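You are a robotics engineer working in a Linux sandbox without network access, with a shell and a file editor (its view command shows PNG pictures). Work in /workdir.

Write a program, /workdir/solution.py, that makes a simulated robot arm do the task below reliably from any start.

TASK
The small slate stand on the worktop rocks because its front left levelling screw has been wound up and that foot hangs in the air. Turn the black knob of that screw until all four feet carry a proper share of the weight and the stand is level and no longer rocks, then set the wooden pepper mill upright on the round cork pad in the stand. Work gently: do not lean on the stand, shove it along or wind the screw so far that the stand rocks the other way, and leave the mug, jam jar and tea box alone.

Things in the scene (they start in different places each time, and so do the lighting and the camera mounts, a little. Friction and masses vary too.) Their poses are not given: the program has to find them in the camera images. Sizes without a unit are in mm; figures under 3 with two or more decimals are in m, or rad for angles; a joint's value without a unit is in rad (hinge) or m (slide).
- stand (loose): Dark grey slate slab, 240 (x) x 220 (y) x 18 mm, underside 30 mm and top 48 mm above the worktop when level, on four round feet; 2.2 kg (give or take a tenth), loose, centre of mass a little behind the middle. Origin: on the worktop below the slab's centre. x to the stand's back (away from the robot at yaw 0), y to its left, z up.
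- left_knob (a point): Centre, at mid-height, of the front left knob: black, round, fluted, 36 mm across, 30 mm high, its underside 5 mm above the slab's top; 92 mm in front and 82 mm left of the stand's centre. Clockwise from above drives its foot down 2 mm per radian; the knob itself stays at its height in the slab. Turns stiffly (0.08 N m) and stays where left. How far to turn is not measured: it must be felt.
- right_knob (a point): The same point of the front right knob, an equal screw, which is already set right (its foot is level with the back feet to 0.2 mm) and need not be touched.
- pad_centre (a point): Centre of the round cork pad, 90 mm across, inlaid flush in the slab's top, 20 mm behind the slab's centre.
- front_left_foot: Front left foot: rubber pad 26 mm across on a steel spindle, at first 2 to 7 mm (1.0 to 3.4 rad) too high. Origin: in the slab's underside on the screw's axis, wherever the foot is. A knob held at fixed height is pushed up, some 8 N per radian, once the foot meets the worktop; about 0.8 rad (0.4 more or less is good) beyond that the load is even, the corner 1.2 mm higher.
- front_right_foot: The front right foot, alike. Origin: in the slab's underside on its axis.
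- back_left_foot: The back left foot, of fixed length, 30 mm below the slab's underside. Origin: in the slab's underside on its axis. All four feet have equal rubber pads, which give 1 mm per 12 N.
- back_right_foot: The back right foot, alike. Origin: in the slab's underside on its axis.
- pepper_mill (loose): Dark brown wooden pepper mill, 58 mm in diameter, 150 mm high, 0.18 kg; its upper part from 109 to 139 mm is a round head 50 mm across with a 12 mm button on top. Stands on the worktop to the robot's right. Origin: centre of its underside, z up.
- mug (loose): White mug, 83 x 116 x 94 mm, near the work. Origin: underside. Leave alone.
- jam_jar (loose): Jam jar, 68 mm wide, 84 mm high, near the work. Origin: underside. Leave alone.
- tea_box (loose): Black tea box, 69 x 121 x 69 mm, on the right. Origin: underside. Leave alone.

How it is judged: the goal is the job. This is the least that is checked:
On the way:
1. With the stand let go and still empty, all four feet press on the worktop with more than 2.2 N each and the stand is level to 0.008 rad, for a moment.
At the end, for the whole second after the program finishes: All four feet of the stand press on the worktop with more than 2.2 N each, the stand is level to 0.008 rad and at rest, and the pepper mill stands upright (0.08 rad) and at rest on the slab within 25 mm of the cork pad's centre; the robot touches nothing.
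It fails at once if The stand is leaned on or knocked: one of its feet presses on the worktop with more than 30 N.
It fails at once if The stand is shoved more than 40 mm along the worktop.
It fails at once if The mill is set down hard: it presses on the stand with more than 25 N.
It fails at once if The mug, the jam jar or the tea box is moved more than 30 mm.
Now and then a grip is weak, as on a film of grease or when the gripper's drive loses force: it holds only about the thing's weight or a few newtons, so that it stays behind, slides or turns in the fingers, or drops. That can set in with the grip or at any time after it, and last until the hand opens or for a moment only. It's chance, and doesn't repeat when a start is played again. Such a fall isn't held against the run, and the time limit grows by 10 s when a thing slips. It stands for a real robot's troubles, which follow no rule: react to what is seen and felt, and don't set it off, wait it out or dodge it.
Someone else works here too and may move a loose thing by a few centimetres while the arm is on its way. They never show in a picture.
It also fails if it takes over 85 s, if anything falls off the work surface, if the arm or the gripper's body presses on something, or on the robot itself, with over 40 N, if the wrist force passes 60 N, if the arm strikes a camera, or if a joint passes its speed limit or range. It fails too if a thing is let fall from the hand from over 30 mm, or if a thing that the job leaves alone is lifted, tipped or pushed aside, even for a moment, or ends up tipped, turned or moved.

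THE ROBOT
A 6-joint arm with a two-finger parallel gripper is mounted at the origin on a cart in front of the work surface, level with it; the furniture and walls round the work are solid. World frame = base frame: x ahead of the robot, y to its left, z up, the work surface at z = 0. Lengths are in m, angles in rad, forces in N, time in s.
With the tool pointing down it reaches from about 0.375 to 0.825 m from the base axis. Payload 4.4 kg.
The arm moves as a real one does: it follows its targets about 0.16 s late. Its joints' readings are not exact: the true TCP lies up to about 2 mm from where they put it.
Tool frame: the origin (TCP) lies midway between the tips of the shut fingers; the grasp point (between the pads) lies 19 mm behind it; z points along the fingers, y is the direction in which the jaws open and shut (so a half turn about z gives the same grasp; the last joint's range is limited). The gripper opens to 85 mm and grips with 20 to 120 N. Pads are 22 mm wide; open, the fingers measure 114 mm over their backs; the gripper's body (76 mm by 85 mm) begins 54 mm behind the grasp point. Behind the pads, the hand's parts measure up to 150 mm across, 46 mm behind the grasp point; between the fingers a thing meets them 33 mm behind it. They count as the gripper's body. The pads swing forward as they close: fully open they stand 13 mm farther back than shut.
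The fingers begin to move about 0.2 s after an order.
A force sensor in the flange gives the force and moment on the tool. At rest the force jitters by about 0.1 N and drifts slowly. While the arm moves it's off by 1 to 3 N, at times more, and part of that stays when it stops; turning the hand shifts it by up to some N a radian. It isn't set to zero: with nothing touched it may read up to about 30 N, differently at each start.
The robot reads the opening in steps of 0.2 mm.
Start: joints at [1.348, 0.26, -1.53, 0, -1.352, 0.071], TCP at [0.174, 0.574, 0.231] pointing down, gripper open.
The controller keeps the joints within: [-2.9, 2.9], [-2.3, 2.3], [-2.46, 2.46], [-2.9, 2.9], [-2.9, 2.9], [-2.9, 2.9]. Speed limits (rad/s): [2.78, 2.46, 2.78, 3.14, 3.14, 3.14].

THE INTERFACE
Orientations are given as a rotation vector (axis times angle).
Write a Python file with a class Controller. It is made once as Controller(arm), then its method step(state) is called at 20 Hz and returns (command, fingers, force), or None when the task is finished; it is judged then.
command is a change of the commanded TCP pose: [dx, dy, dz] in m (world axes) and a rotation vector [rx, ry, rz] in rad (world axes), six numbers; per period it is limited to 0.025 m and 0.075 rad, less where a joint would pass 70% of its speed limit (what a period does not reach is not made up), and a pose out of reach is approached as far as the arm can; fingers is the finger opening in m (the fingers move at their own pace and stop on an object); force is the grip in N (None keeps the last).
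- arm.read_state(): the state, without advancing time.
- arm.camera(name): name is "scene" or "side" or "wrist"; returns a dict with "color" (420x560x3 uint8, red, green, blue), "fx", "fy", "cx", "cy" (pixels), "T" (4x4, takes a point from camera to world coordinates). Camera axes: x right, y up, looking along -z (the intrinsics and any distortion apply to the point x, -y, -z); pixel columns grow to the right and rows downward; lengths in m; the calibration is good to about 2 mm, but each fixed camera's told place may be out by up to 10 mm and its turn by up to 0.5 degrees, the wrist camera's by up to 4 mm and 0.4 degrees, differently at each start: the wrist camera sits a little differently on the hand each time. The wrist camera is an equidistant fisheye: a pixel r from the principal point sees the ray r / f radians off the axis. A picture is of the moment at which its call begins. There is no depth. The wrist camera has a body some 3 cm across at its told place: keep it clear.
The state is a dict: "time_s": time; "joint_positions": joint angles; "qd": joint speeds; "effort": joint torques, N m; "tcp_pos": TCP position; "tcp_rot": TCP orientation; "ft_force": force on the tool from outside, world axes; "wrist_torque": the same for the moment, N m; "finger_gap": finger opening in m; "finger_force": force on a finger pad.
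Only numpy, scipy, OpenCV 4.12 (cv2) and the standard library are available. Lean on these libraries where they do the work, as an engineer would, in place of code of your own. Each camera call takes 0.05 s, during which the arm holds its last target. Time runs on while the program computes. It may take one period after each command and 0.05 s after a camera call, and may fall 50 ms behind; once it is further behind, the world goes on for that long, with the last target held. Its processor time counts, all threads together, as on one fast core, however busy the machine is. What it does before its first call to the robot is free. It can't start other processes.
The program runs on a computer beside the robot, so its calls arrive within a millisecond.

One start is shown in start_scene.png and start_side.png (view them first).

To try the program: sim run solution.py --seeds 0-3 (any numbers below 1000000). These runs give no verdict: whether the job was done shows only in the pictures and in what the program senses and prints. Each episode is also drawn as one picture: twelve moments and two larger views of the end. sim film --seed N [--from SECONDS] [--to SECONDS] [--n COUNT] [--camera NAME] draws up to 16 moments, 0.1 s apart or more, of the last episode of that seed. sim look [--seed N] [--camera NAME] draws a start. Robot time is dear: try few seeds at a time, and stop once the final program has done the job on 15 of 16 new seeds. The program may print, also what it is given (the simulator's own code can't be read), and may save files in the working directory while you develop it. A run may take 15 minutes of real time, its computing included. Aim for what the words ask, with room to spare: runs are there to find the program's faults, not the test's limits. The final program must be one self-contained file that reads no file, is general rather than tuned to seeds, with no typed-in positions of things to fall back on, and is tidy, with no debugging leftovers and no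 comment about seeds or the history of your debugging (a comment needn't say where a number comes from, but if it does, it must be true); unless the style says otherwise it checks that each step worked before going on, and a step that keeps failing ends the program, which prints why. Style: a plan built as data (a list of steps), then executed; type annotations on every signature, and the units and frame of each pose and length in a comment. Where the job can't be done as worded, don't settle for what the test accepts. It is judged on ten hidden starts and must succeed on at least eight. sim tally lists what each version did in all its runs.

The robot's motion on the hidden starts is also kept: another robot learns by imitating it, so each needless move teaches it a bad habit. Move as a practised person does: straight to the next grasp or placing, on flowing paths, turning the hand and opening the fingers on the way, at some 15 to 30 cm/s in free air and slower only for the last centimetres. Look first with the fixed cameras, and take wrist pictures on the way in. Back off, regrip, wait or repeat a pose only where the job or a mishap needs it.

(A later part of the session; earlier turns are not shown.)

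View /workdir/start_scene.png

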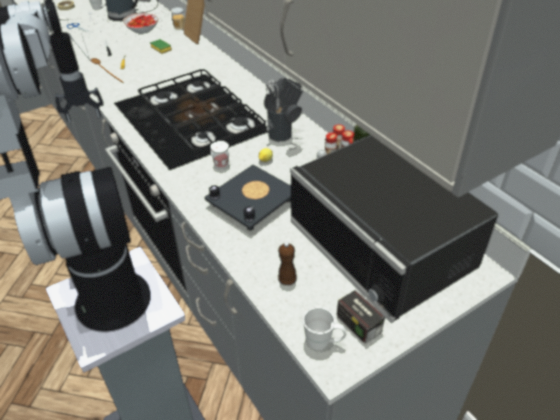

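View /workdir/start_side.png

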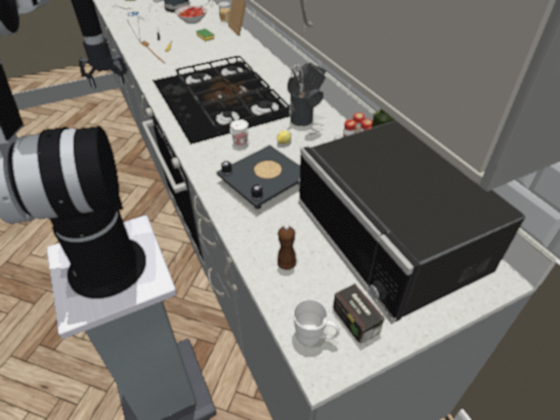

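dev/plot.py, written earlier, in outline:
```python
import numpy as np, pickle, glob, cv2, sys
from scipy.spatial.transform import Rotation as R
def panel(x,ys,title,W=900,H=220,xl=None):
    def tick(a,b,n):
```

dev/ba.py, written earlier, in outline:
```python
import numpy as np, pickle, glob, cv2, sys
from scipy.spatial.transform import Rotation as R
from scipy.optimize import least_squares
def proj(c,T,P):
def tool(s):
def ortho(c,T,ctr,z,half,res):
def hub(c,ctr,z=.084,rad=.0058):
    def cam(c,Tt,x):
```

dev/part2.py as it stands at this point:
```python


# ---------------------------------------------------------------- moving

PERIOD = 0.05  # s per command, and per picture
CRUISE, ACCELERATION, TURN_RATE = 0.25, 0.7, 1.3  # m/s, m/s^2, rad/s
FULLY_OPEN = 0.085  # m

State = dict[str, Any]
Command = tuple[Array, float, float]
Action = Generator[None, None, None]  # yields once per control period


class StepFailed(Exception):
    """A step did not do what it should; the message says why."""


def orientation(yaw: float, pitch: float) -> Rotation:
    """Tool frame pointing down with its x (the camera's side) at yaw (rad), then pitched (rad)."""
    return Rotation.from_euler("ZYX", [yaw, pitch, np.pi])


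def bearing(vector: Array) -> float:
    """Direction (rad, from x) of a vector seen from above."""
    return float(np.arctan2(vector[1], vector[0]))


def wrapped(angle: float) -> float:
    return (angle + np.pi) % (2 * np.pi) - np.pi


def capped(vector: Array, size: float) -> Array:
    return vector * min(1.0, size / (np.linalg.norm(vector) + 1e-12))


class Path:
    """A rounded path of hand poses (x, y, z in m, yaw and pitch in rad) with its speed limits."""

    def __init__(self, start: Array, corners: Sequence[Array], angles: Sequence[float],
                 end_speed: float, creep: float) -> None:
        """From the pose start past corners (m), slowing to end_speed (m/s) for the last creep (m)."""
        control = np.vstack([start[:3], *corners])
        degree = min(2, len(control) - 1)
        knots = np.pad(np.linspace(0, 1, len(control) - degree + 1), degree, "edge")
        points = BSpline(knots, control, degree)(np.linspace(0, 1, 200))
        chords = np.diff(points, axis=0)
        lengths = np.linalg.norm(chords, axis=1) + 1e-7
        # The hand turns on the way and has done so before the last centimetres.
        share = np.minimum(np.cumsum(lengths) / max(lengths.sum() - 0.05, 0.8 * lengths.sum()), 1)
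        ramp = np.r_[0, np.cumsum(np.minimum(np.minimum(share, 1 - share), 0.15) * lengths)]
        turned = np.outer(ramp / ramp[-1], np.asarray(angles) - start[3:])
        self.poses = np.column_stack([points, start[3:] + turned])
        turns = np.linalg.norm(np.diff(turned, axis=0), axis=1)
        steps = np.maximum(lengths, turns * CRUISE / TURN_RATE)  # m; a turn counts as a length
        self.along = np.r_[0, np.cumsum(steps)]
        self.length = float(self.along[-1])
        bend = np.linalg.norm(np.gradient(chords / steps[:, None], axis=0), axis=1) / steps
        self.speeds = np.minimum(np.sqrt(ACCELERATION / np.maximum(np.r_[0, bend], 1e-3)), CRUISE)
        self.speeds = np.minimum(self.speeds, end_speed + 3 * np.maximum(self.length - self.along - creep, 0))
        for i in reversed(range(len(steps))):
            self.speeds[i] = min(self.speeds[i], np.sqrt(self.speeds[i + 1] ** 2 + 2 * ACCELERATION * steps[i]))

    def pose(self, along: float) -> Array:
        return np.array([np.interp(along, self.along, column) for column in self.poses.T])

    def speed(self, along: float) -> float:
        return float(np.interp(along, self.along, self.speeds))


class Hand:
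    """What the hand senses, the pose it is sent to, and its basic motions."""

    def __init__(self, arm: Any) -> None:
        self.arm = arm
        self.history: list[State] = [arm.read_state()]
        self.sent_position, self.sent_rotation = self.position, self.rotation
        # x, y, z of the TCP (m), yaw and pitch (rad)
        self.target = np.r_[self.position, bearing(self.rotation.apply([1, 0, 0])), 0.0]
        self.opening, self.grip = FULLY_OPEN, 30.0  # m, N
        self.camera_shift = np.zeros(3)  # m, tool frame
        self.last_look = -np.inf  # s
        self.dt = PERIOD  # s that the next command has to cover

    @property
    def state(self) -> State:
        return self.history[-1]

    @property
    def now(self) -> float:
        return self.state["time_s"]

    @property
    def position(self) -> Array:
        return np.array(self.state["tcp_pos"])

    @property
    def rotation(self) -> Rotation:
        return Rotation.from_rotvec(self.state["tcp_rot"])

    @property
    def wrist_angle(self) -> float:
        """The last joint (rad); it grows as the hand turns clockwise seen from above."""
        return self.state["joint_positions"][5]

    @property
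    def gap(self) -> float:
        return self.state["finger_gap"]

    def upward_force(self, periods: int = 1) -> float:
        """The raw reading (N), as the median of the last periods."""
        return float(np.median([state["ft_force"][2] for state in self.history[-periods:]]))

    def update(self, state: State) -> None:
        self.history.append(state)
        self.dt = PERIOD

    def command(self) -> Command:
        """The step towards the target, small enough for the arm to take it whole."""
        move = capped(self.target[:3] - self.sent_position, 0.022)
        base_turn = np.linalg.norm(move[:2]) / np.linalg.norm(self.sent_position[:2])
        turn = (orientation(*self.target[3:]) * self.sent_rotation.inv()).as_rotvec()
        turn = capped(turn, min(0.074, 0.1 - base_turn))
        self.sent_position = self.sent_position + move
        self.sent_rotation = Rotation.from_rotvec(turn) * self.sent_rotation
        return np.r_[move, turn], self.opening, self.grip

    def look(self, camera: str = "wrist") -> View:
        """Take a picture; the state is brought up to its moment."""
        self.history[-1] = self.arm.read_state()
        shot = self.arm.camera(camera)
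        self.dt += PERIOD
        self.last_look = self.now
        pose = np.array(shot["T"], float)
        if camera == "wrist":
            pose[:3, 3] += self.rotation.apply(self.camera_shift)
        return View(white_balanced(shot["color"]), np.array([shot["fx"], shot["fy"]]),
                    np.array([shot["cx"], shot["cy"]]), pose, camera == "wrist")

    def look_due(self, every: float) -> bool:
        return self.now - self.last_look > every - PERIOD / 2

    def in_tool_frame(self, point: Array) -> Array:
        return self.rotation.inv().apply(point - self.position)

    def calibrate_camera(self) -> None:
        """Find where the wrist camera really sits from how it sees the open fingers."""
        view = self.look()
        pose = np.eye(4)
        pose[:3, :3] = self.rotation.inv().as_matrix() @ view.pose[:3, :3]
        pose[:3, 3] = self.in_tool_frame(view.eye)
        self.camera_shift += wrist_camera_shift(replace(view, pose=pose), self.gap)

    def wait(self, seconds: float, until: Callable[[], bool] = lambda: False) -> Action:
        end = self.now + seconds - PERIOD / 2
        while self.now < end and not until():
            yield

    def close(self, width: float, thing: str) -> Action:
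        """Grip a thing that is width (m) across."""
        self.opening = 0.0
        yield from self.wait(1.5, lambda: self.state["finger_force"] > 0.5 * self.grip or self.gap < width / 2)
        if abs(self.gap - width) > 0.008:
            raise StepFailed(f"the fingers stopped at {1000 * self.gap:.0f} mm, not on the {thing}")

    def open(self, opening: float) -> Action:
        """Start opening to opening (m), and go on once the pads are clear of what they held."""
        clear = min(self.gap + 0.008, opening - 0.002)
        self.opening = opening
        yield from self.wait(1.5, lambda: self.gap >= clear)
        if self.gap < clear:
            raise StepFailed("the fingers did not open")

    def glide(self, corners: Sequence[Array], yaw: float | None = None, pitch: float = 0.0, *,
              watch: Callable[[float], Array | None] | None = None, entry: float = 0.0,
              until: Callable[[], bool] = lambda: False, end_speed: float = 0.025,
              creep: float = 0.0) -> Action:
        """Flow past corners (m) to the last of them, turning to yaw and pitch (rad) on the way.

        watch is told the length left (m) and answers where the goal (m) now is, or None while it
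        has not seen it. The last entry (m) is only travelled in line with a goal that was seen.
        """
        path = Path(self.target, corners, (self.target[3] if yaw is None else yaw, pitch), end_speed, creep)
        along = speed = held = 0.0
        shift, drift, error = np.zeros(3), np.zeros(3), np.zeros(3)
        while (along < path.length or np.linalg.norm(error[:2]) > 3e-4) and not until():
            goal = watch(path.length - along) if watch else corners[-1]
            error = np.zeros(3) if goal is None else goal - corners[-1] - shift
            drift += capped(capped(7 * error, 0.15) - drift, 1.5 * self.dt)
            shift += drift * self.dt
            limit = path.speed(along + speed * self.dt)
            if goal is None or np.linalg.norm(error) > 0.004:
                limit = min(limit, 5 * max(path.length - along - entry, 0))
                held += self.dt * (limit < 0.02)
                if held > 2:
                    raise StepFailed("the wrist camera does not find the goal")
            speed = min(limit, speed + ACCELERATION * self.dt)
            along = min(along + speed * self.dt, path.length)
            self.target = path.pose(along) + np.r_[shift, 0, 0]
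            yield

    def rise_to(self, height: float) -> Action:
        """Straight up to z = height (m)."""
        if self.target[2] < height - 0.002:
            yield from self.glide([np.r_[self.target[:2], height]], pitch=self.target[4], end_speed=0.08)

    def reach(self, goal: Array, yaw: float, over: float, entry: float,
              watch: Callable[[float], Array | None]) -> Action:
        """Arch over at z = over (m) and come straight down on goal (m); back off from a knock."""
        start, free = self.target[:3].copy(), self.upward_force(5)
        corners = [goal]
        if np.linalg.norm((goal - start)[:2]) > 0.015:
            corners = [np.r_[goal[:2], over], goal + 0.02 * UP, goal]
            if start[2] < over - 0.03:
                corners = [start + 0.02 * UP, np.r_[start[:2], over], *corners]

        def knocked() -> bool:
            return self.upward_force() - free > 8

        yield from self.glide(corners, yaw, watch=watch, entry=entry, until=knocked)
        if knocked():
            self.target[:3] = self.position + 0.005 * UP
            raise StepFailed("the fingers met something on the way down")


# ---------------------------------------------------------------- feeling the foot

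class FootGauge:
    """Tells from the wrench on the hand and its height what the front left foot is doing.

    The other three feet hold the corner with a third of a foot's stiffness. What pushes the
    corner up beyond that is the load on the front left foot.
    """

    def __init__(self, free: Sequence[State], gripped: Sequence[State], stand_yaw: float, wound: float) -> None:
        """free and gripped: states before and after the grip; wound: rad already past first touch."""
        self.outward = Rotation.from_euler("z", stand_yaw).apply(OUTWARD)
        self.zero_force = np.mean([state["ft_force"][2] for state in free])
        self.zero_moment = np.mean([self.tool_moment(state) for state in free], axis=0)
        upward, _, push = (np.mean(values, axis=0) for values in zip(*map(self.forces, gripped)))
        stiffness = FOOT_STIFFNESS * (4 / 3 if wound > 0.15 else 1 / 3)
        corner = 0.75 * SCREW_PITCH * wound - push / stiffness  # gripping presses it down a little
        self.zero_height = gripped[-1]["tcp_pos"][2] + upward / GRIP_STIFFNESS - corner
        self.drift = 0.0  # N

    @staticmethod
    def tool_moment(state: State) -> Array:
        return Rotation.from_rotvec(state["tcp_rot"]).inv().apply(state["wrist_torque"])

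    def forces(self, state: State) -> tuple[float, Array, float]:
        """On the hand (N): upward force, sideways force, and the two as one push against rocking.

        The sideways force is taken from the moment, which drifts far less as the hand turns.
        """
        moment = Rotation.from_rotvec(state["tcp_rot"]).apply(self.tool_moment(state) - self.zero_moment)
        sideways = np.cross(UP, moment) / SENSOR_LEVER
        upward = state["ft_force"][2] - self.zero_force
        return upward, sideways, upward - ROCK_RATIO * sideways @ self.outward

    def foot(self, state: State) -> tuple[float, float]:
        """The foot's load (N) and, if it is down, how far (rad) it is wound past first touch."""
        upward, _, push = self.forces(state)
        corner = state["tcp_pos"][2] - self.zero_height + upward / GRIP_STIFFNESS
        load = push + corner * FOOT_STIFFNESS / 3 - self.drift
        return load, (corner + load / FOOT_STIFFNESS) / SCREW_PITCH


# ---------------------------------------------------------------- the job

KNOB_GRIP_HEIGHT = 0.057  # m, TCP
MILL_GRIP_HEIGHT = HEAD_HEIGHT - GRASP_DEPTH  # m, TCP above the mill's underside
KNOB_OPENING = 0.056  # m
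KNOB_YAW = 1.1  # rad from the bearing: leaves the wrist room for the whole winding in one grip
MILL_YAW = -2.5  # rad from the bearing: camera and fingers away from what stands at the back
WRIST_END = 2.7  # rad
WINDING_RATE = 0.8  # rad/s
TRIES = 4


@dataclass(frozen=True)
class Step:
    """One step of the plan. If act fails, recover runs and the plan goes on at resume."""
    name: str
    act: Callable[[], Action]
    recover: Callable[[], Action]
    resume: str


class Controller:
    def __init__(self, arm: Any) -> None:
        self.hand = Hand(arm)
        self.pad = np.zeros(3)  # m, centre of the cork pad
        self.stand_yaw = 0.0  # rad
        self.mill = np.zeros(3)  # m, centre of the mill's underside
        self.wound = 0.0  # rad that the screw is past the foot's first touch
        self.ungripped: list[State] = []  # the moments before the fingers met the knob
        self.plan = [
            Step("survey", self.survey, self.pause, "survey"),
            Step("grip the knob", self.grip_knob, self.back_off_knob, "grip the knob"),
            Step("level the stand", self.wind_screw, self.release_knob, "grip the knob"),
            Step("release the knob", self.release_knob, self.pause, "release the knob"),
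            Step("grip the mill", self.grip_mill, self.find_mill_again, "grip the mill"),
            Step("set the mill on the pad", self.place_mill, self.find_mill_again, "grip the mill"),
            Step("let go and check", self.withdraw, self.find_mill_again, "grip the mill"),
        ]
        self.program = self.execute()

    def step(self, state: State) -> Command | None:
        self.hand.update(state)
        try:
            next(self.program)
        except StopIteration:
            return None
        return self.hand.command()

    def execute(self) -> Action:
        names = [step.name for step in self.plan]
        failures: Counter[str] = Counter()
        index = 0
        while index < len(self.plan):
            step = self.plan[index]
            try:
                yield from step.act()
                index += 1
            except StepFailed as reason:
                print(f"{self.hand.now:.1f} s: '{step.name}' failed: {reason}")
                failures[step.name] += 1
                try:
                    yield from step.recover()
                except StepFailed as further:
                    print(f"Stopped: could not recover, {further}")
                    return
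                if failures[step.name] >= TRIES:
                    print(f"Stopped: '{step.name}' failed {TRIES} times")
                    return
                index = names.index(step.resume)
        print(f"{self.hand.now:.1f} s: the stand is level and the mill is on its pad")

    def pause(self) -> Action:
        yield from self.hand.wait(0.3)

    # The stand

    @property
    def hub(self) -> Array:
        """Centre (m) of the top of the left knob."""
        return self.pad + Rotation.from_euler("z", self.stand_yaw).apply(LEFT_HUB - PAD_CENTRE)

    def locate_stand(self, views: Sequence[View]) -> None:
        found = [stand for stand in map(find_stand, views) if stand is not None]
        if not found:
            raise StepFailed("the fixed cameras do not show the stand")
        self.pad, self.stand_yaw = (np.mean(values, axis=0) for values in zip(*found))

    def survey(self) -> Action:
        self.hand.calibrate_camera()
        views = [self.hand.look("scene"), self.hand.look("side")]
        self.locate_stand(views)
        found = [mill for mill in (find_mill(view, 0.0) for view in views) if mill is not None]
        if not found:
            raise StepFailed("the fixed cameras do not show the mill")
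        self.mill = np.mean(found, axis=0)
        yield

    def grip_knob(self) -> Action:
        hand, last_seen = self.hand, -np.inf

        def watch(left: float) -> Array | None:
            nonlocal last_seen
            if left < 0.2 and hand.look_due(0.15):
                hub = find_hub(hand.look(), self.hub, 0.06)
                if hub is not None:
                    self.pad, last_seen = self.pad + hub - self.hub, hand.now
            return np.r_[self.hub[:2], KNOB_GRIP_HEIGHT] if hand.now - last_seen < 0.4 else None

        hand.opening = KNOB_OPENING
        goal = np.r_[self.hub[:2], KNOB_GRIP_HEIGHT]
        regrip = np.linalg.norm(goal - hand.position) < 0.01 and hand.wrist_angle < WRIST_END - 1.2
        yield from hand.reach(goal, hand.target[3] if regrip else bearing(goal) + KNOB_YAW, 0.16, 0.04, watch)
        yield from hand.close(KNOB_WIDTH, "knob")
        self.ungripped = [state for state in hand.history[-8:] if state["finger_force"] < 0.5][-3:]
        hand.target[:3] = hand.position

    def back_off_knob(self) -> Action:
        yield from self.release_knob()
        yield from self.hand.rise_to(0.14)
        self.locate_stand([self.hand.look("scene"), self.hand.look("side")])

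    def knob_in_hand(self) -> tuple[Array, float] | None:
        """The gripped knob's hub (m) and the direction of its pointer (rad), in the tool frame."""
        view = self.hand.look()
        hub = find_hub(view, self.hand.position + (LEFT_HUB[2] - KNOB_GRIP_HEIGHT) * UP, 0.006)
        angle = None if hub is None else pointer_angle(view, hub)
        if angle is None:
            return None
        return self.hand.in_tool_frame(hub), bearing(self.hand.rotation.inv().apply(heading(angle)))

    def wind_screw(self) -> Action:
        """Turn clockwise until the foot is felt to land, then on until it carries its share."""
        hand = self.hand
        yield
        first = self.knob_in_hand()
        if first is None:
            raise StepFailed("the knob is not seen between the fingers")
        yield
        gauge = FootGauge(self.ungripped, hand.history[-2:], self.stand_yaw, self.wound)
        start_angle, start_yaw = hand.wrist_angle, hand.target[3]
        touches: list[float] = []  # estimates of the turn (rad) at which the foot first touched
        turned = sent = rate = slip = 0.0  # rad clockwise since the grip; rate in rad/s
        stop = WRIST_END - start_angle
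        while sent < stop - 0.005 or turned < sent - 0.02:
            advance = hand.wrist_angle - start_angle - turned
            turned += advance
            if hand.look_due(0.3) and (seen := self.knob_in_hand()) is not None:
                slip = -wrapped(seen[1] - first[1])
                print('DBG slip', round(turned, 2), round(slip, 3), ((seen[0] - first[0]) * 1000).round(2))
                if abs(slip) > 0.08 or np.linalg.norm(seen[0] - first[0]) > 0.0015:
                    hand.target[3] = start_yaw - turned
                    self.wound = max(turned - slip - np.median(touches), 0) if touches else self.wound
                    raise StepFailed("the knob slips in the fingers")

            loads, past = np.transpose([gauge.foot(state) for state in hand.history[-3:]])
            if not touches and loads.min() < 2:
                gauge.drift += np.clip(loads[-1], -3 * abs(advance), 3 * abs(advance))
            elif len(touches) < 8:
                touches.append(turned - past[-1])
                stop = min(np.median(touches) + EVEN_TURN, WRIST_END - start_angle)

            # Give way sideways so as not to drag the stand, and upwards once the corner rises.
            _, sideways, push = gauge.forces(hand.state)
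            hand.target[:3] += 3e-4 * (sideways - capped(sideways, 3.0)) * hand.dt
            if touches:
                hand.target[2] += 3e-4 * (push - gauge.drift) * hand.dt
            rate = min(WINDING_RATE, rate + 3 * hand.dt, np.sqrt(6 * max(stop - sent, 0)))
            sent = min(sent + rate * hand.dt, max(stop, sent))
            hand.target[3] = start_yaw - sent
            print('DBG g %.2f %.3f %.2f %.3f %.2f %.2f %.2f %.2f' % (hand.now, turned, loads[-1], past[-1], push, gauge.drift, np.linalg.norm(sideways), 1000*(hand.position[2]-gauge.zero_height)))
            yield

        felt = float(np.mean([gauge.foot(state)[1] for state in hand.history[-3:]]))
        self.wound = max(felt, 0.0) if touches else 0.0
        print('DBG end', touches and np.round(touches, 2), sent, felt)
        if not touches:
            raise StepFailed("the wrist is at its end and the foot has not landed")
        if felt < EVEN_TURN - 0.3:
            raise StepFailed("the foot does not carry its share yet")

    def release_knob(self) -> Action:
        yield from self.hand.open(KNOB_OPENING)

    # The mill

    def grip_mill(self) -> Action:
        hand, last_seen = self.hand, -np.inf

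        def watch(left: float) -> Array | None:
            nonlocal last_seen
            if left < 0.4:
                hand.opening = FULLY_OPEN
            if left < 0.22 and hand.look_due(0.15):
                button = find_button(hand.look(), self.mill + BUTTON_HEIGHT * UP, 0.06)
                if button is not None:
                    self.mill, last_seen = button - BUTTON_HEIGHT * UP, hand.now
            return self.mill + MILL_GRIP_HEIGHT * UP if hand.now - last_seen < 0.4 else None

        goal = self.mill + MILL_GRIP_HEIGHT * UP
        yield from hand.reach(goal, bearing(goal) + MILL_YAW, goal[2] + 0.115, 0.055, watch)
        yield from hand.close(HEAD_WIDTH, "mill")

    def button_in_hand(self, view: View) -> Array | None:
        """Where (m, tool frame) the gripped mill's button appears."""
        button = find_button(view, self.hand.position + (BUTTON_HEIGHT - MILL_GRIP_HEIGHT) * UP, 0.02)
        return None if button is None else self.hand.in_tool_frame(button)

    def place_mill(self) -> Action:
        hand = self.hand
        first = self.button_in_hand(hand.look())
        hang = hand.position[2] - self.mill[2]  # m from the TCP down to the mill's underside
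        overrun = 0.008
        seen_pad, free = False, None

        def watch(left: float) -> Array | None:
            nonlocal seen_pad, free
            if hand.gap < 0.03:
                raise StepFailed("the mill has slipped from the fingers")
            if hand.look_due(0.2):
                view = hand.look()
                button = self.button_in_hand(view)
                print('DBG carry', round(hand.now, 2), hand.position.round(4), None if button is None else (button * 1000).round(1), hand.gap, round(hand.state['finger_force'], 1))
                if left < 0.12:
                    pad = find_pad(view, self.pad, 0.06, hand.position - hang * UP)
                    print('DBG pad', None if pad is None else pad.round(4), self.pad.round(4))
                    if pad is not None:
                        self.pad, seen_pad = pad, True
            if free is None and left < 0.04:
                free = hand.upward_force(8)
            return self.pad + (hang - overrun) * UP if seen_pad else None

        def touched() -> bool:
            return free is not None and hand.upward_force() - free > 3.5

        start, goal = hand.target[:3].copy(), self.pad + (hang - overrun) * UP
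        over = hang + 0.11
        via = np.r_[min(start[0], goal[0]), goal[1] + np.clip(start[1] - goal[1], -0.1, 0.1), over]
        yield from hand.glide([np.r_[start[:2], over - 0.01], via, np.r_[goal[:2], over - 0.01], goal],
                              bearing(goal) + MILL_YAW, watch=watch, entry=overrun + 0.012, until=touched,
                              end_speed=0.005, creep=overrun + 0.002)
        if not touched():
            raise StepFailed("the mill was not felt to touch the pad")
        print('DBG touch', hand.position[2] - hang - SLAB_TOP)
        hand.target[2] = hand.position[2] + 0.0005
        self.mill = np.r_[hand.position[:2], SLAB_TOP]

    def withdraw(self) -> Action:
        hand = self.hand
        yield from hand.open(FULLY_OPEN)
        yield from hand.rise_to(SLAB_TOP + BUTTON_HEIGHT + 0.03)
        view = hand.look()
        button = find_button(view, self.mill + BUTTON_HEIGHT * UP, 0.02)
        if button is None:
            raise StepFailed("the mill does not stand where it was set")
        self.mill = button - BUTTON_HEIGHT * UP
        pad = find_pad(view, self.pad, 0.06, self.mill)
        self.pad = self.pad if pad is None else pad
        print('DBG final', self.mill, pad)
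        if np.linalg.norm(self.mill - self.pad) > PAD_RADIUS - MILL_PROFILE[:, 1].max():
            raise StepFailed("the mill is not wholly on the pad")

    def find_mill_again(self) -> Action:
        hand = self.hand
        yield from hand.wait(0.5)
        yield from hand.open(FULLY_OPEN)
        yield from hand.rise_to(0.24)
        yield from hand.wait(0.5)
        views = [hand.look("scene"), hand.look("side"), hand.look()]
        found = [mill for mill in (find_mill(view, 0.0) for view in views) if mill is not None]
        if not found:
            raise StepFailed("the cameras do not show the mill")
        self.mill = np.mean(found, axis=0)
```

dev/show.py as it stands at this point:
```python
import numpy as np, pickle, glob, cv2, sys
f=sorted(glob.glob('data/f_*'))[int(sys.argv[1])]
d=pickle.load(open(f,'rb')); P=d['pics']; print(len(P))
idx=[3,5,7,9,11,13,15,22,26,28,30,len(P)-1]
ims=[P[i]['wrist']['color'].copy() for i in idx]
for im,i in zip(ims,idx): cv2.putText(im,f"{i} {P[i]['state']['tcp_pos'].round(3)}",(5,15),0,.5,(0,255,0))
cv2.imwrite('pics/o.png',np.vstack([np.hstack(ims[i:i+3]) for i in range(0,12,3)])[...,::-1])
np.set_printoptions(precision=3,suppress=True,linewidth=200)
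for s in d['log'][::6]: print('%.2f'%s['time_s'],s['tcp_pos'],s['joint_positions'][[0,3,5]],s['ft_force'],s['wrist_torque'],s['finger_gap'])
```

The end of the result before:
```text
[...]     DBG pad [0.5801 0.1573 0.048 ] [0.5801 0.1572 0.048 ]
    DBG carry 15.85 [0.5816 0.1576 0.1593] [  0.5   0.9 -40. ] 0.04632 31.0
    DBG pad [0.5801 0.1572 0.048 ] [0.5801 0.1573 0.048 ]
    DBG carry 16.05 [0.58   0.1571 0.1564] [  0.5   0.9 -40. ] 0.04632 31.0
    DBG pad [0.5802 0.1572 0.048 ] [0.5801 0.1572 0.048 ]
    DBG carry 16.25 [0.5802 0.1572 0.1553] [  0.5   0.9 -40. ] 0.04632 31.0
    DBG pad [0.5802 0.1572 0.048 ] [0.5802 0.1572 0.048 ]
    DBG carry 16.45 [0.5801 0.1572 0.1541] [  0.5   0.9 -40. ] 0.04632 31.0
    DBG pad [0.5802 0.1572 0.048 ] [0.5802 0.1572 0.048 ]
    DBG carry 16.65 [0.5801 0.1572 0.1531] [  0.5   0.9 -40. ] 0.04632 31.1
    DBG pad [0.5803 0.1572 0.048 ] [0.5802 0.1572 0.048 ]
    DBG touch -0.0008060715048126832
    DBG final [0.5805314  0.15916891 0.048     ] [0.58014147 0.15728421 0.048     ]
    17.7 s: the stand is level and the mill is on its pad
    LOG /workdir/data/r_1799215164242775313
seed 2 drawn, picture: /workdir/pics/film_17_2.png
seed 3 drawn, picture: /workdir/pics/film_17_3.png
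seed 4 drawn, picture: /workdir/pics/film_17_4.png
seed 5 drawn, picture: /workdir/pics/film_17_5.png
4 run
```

```bash
cd /workdir; cat > dev/ev.py <<'E'
import sys,re,pickle; sys.path.insert(0,'dev')
from plot import *
from sol_dbg import *
from ba import tool
np.set_printoptions(precision=3,suppress=True,linewidth=200)
def V(c,pose,fish): return View(white_balanced(c['color']),np.array([c['fx'],c['fy']]),np.array([c['cx'],c['cy']]),pose,fish)
def runs(fn):
    for blk in re.split(r'(?m)^(?=seed \d+: )',open(fn).read())[1:]:
        m=re.search(r'LOG (\S+)',blk); yield int(blk.split()[1][:-1]),blk,(m.group(1) if m else None)
def truth(name):
    P=pickle.load(open(name+'.pic','rb')); n,s,c=P[0]
    sh=wrist_camera_shift(V(c,np.linalg.inv(tool(s))@c['T'],True),s['finger_gap'])
    def W(p): T=p[2]['T'].copy(); T[:3,3]+=tool(p[1])[:3,:3]@sh; return V(p[2],T,True)
    yaw=np.mean([find_stand(V(p[2],p[2]['T'],False))[1] for p in P[1:3]]); out=[]
    for p in [p for p in P if p[0]=='wrist'][-10:]:
        v=W(p); c=np.r_[p[1]['tcp_pos'][:2],.083]; r=Rotation.from_euler('z',yaw)
        a=find_hub(v,c+r.apply([-.112,.082,0]),.05); b=find_hub(v,c+r.apply([-.112,-.082,0]),.05)
        if a is None or b is None or abs(np.linalg.norm(a-b)-.164)>.005: continue
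        y=bearing(a-b)-np.pi/2; pa,pb=pointer_angle(v,a),pointer_angle(v,b)
        if pa is not None and pb is not None: out.append([-wrapped(pa-y),-wrapped(pb-y),y-yaw])
    return np.median(out,0) if out else np.full(3,np.nan)
if __name__=='__main__':
  cols=[]
  for seed,blk,name in runs(sys.argv[1]):
    if name is None: print(seed,blk[:1500]); continue
    tr=truth(name); g=np.array([l.split()[2:] for l in blk.splitlines() if 'DBG g' in l],float)
    print(seed,blk.splitlines()[0].split(':',1)[1],'over-wound L,R, yaw err',tr,'turn',g[-1,1],'maxside',g[:,6].max(),'maxpush',g[:,4].max(),'|',blk.splitlines()[1].split('):')[1])
    for l in blk.splitlines()[3:]:
        if 'DBG end' in l or 'DBG touch' in l or 'DBG final' in l or not('DBG' in l or 'LOG' in l or 'drawn' in l or 'level and the' in l): print('     ',l.strip())
    true=np.maximum(g[:,1]-g[-1,1]+.8+np.nan_to_num(tr[0]),-.3)
    cols.append(np.vstack([panel(g[:,1],[g[:,2],g[:,4],g[:,5],g[:,6]],f'{seed} load push drift side',450,220),panel(g[:,1],[g[:,3],true,g[:,7]/2],'past, true, H/2',450,220)]))
  while len(cols)%4: cols.append(cols[0]*0)
  cv2.imwrite('pics/o.png',np.vstack([np.hstack(cols[i:i+4]) for i in range(0,len(cols),4)]))
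E
python3 dev/ev.py data/last.txt
```

View /workdir/pics/o.png

```text
2  ran (19.0 s) over-wound L,R, yaw err [ 0.106 -0.056 -0.021] turn 3.217 maxside 20.09 maxpush 21.31 |  {'wrist_N': 24.8, 'joint_speed': 0.28}; upsets: ['pepper_mill was moved 19 mm at 11.1 s']
      DBG end [2.44 2.46 2.44 2.44 2.43 2.39 2.41 2.39] 3.233084690110833 0.846655263706666
      DBG touch -0.0003228876587948737
      DBG final [0.58751815 0.12159538 0.048     ] [0.58472906 0.11958669 0.048     ]
3  ran (17.4 s) over-wound L,R, yaw err [ 0.126 -0.038 -0.006] turn 2.129 maxside 13.51 maxpush 17.48 |  {'wrist_N': 22.37, 'joint_speed': 0.28}; upsets: ['pepper_mill was moved 25 mm at 9.0 s']
      DBG end [1.37 1.36 1.34 1.36 1.3  1.33 1.32 1.3 ] 2.137950535562294 0.8948422952172043
      DBG touch -0.0003897247199671078
      DBG final [0.55512447 0.12285123 0.048     ] [0.5536335  0.12128664 0.048     ]
4  ran (17.8 s) over-wound L,R, yaw err [ 0.081 -0.023 -0.006] turn 1.995 maxside 9.49 maxpush 14.1 |  {'wrist_N': 22.7, 'joint_speed': 0.28}
      DBG end [1.2  1.17 1.2  1.23 1.22 1.21 1.2  1.23] 2.0063685193484027 0.7860759292285137
      DBG touch -0.0003066511935680555
      DBG final [0.58922987 0.12319281 0.048     ] [0.58806981 0.12278479 0.048     ]
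5  ran (19.05 s) over-wound L,R, yaw err [-0.562 -0.019 -0.013] turn 2.685 maxside 14.79 maxpush 17.56 |  {'wrist_N': 21.26, 'joint_speed': 0.28}
      DBG end [1.72 1.75 1.81 1.88 1.91 1.97 2.02 2.05] 2.6952536835989003 0.6220995624969992
      DBG touch -0.0008060715048126832
      DBG final [0.5805314  0.15916891 0.048     ] [0.58014147 0.15728421 0.048     ]
      4 run
```

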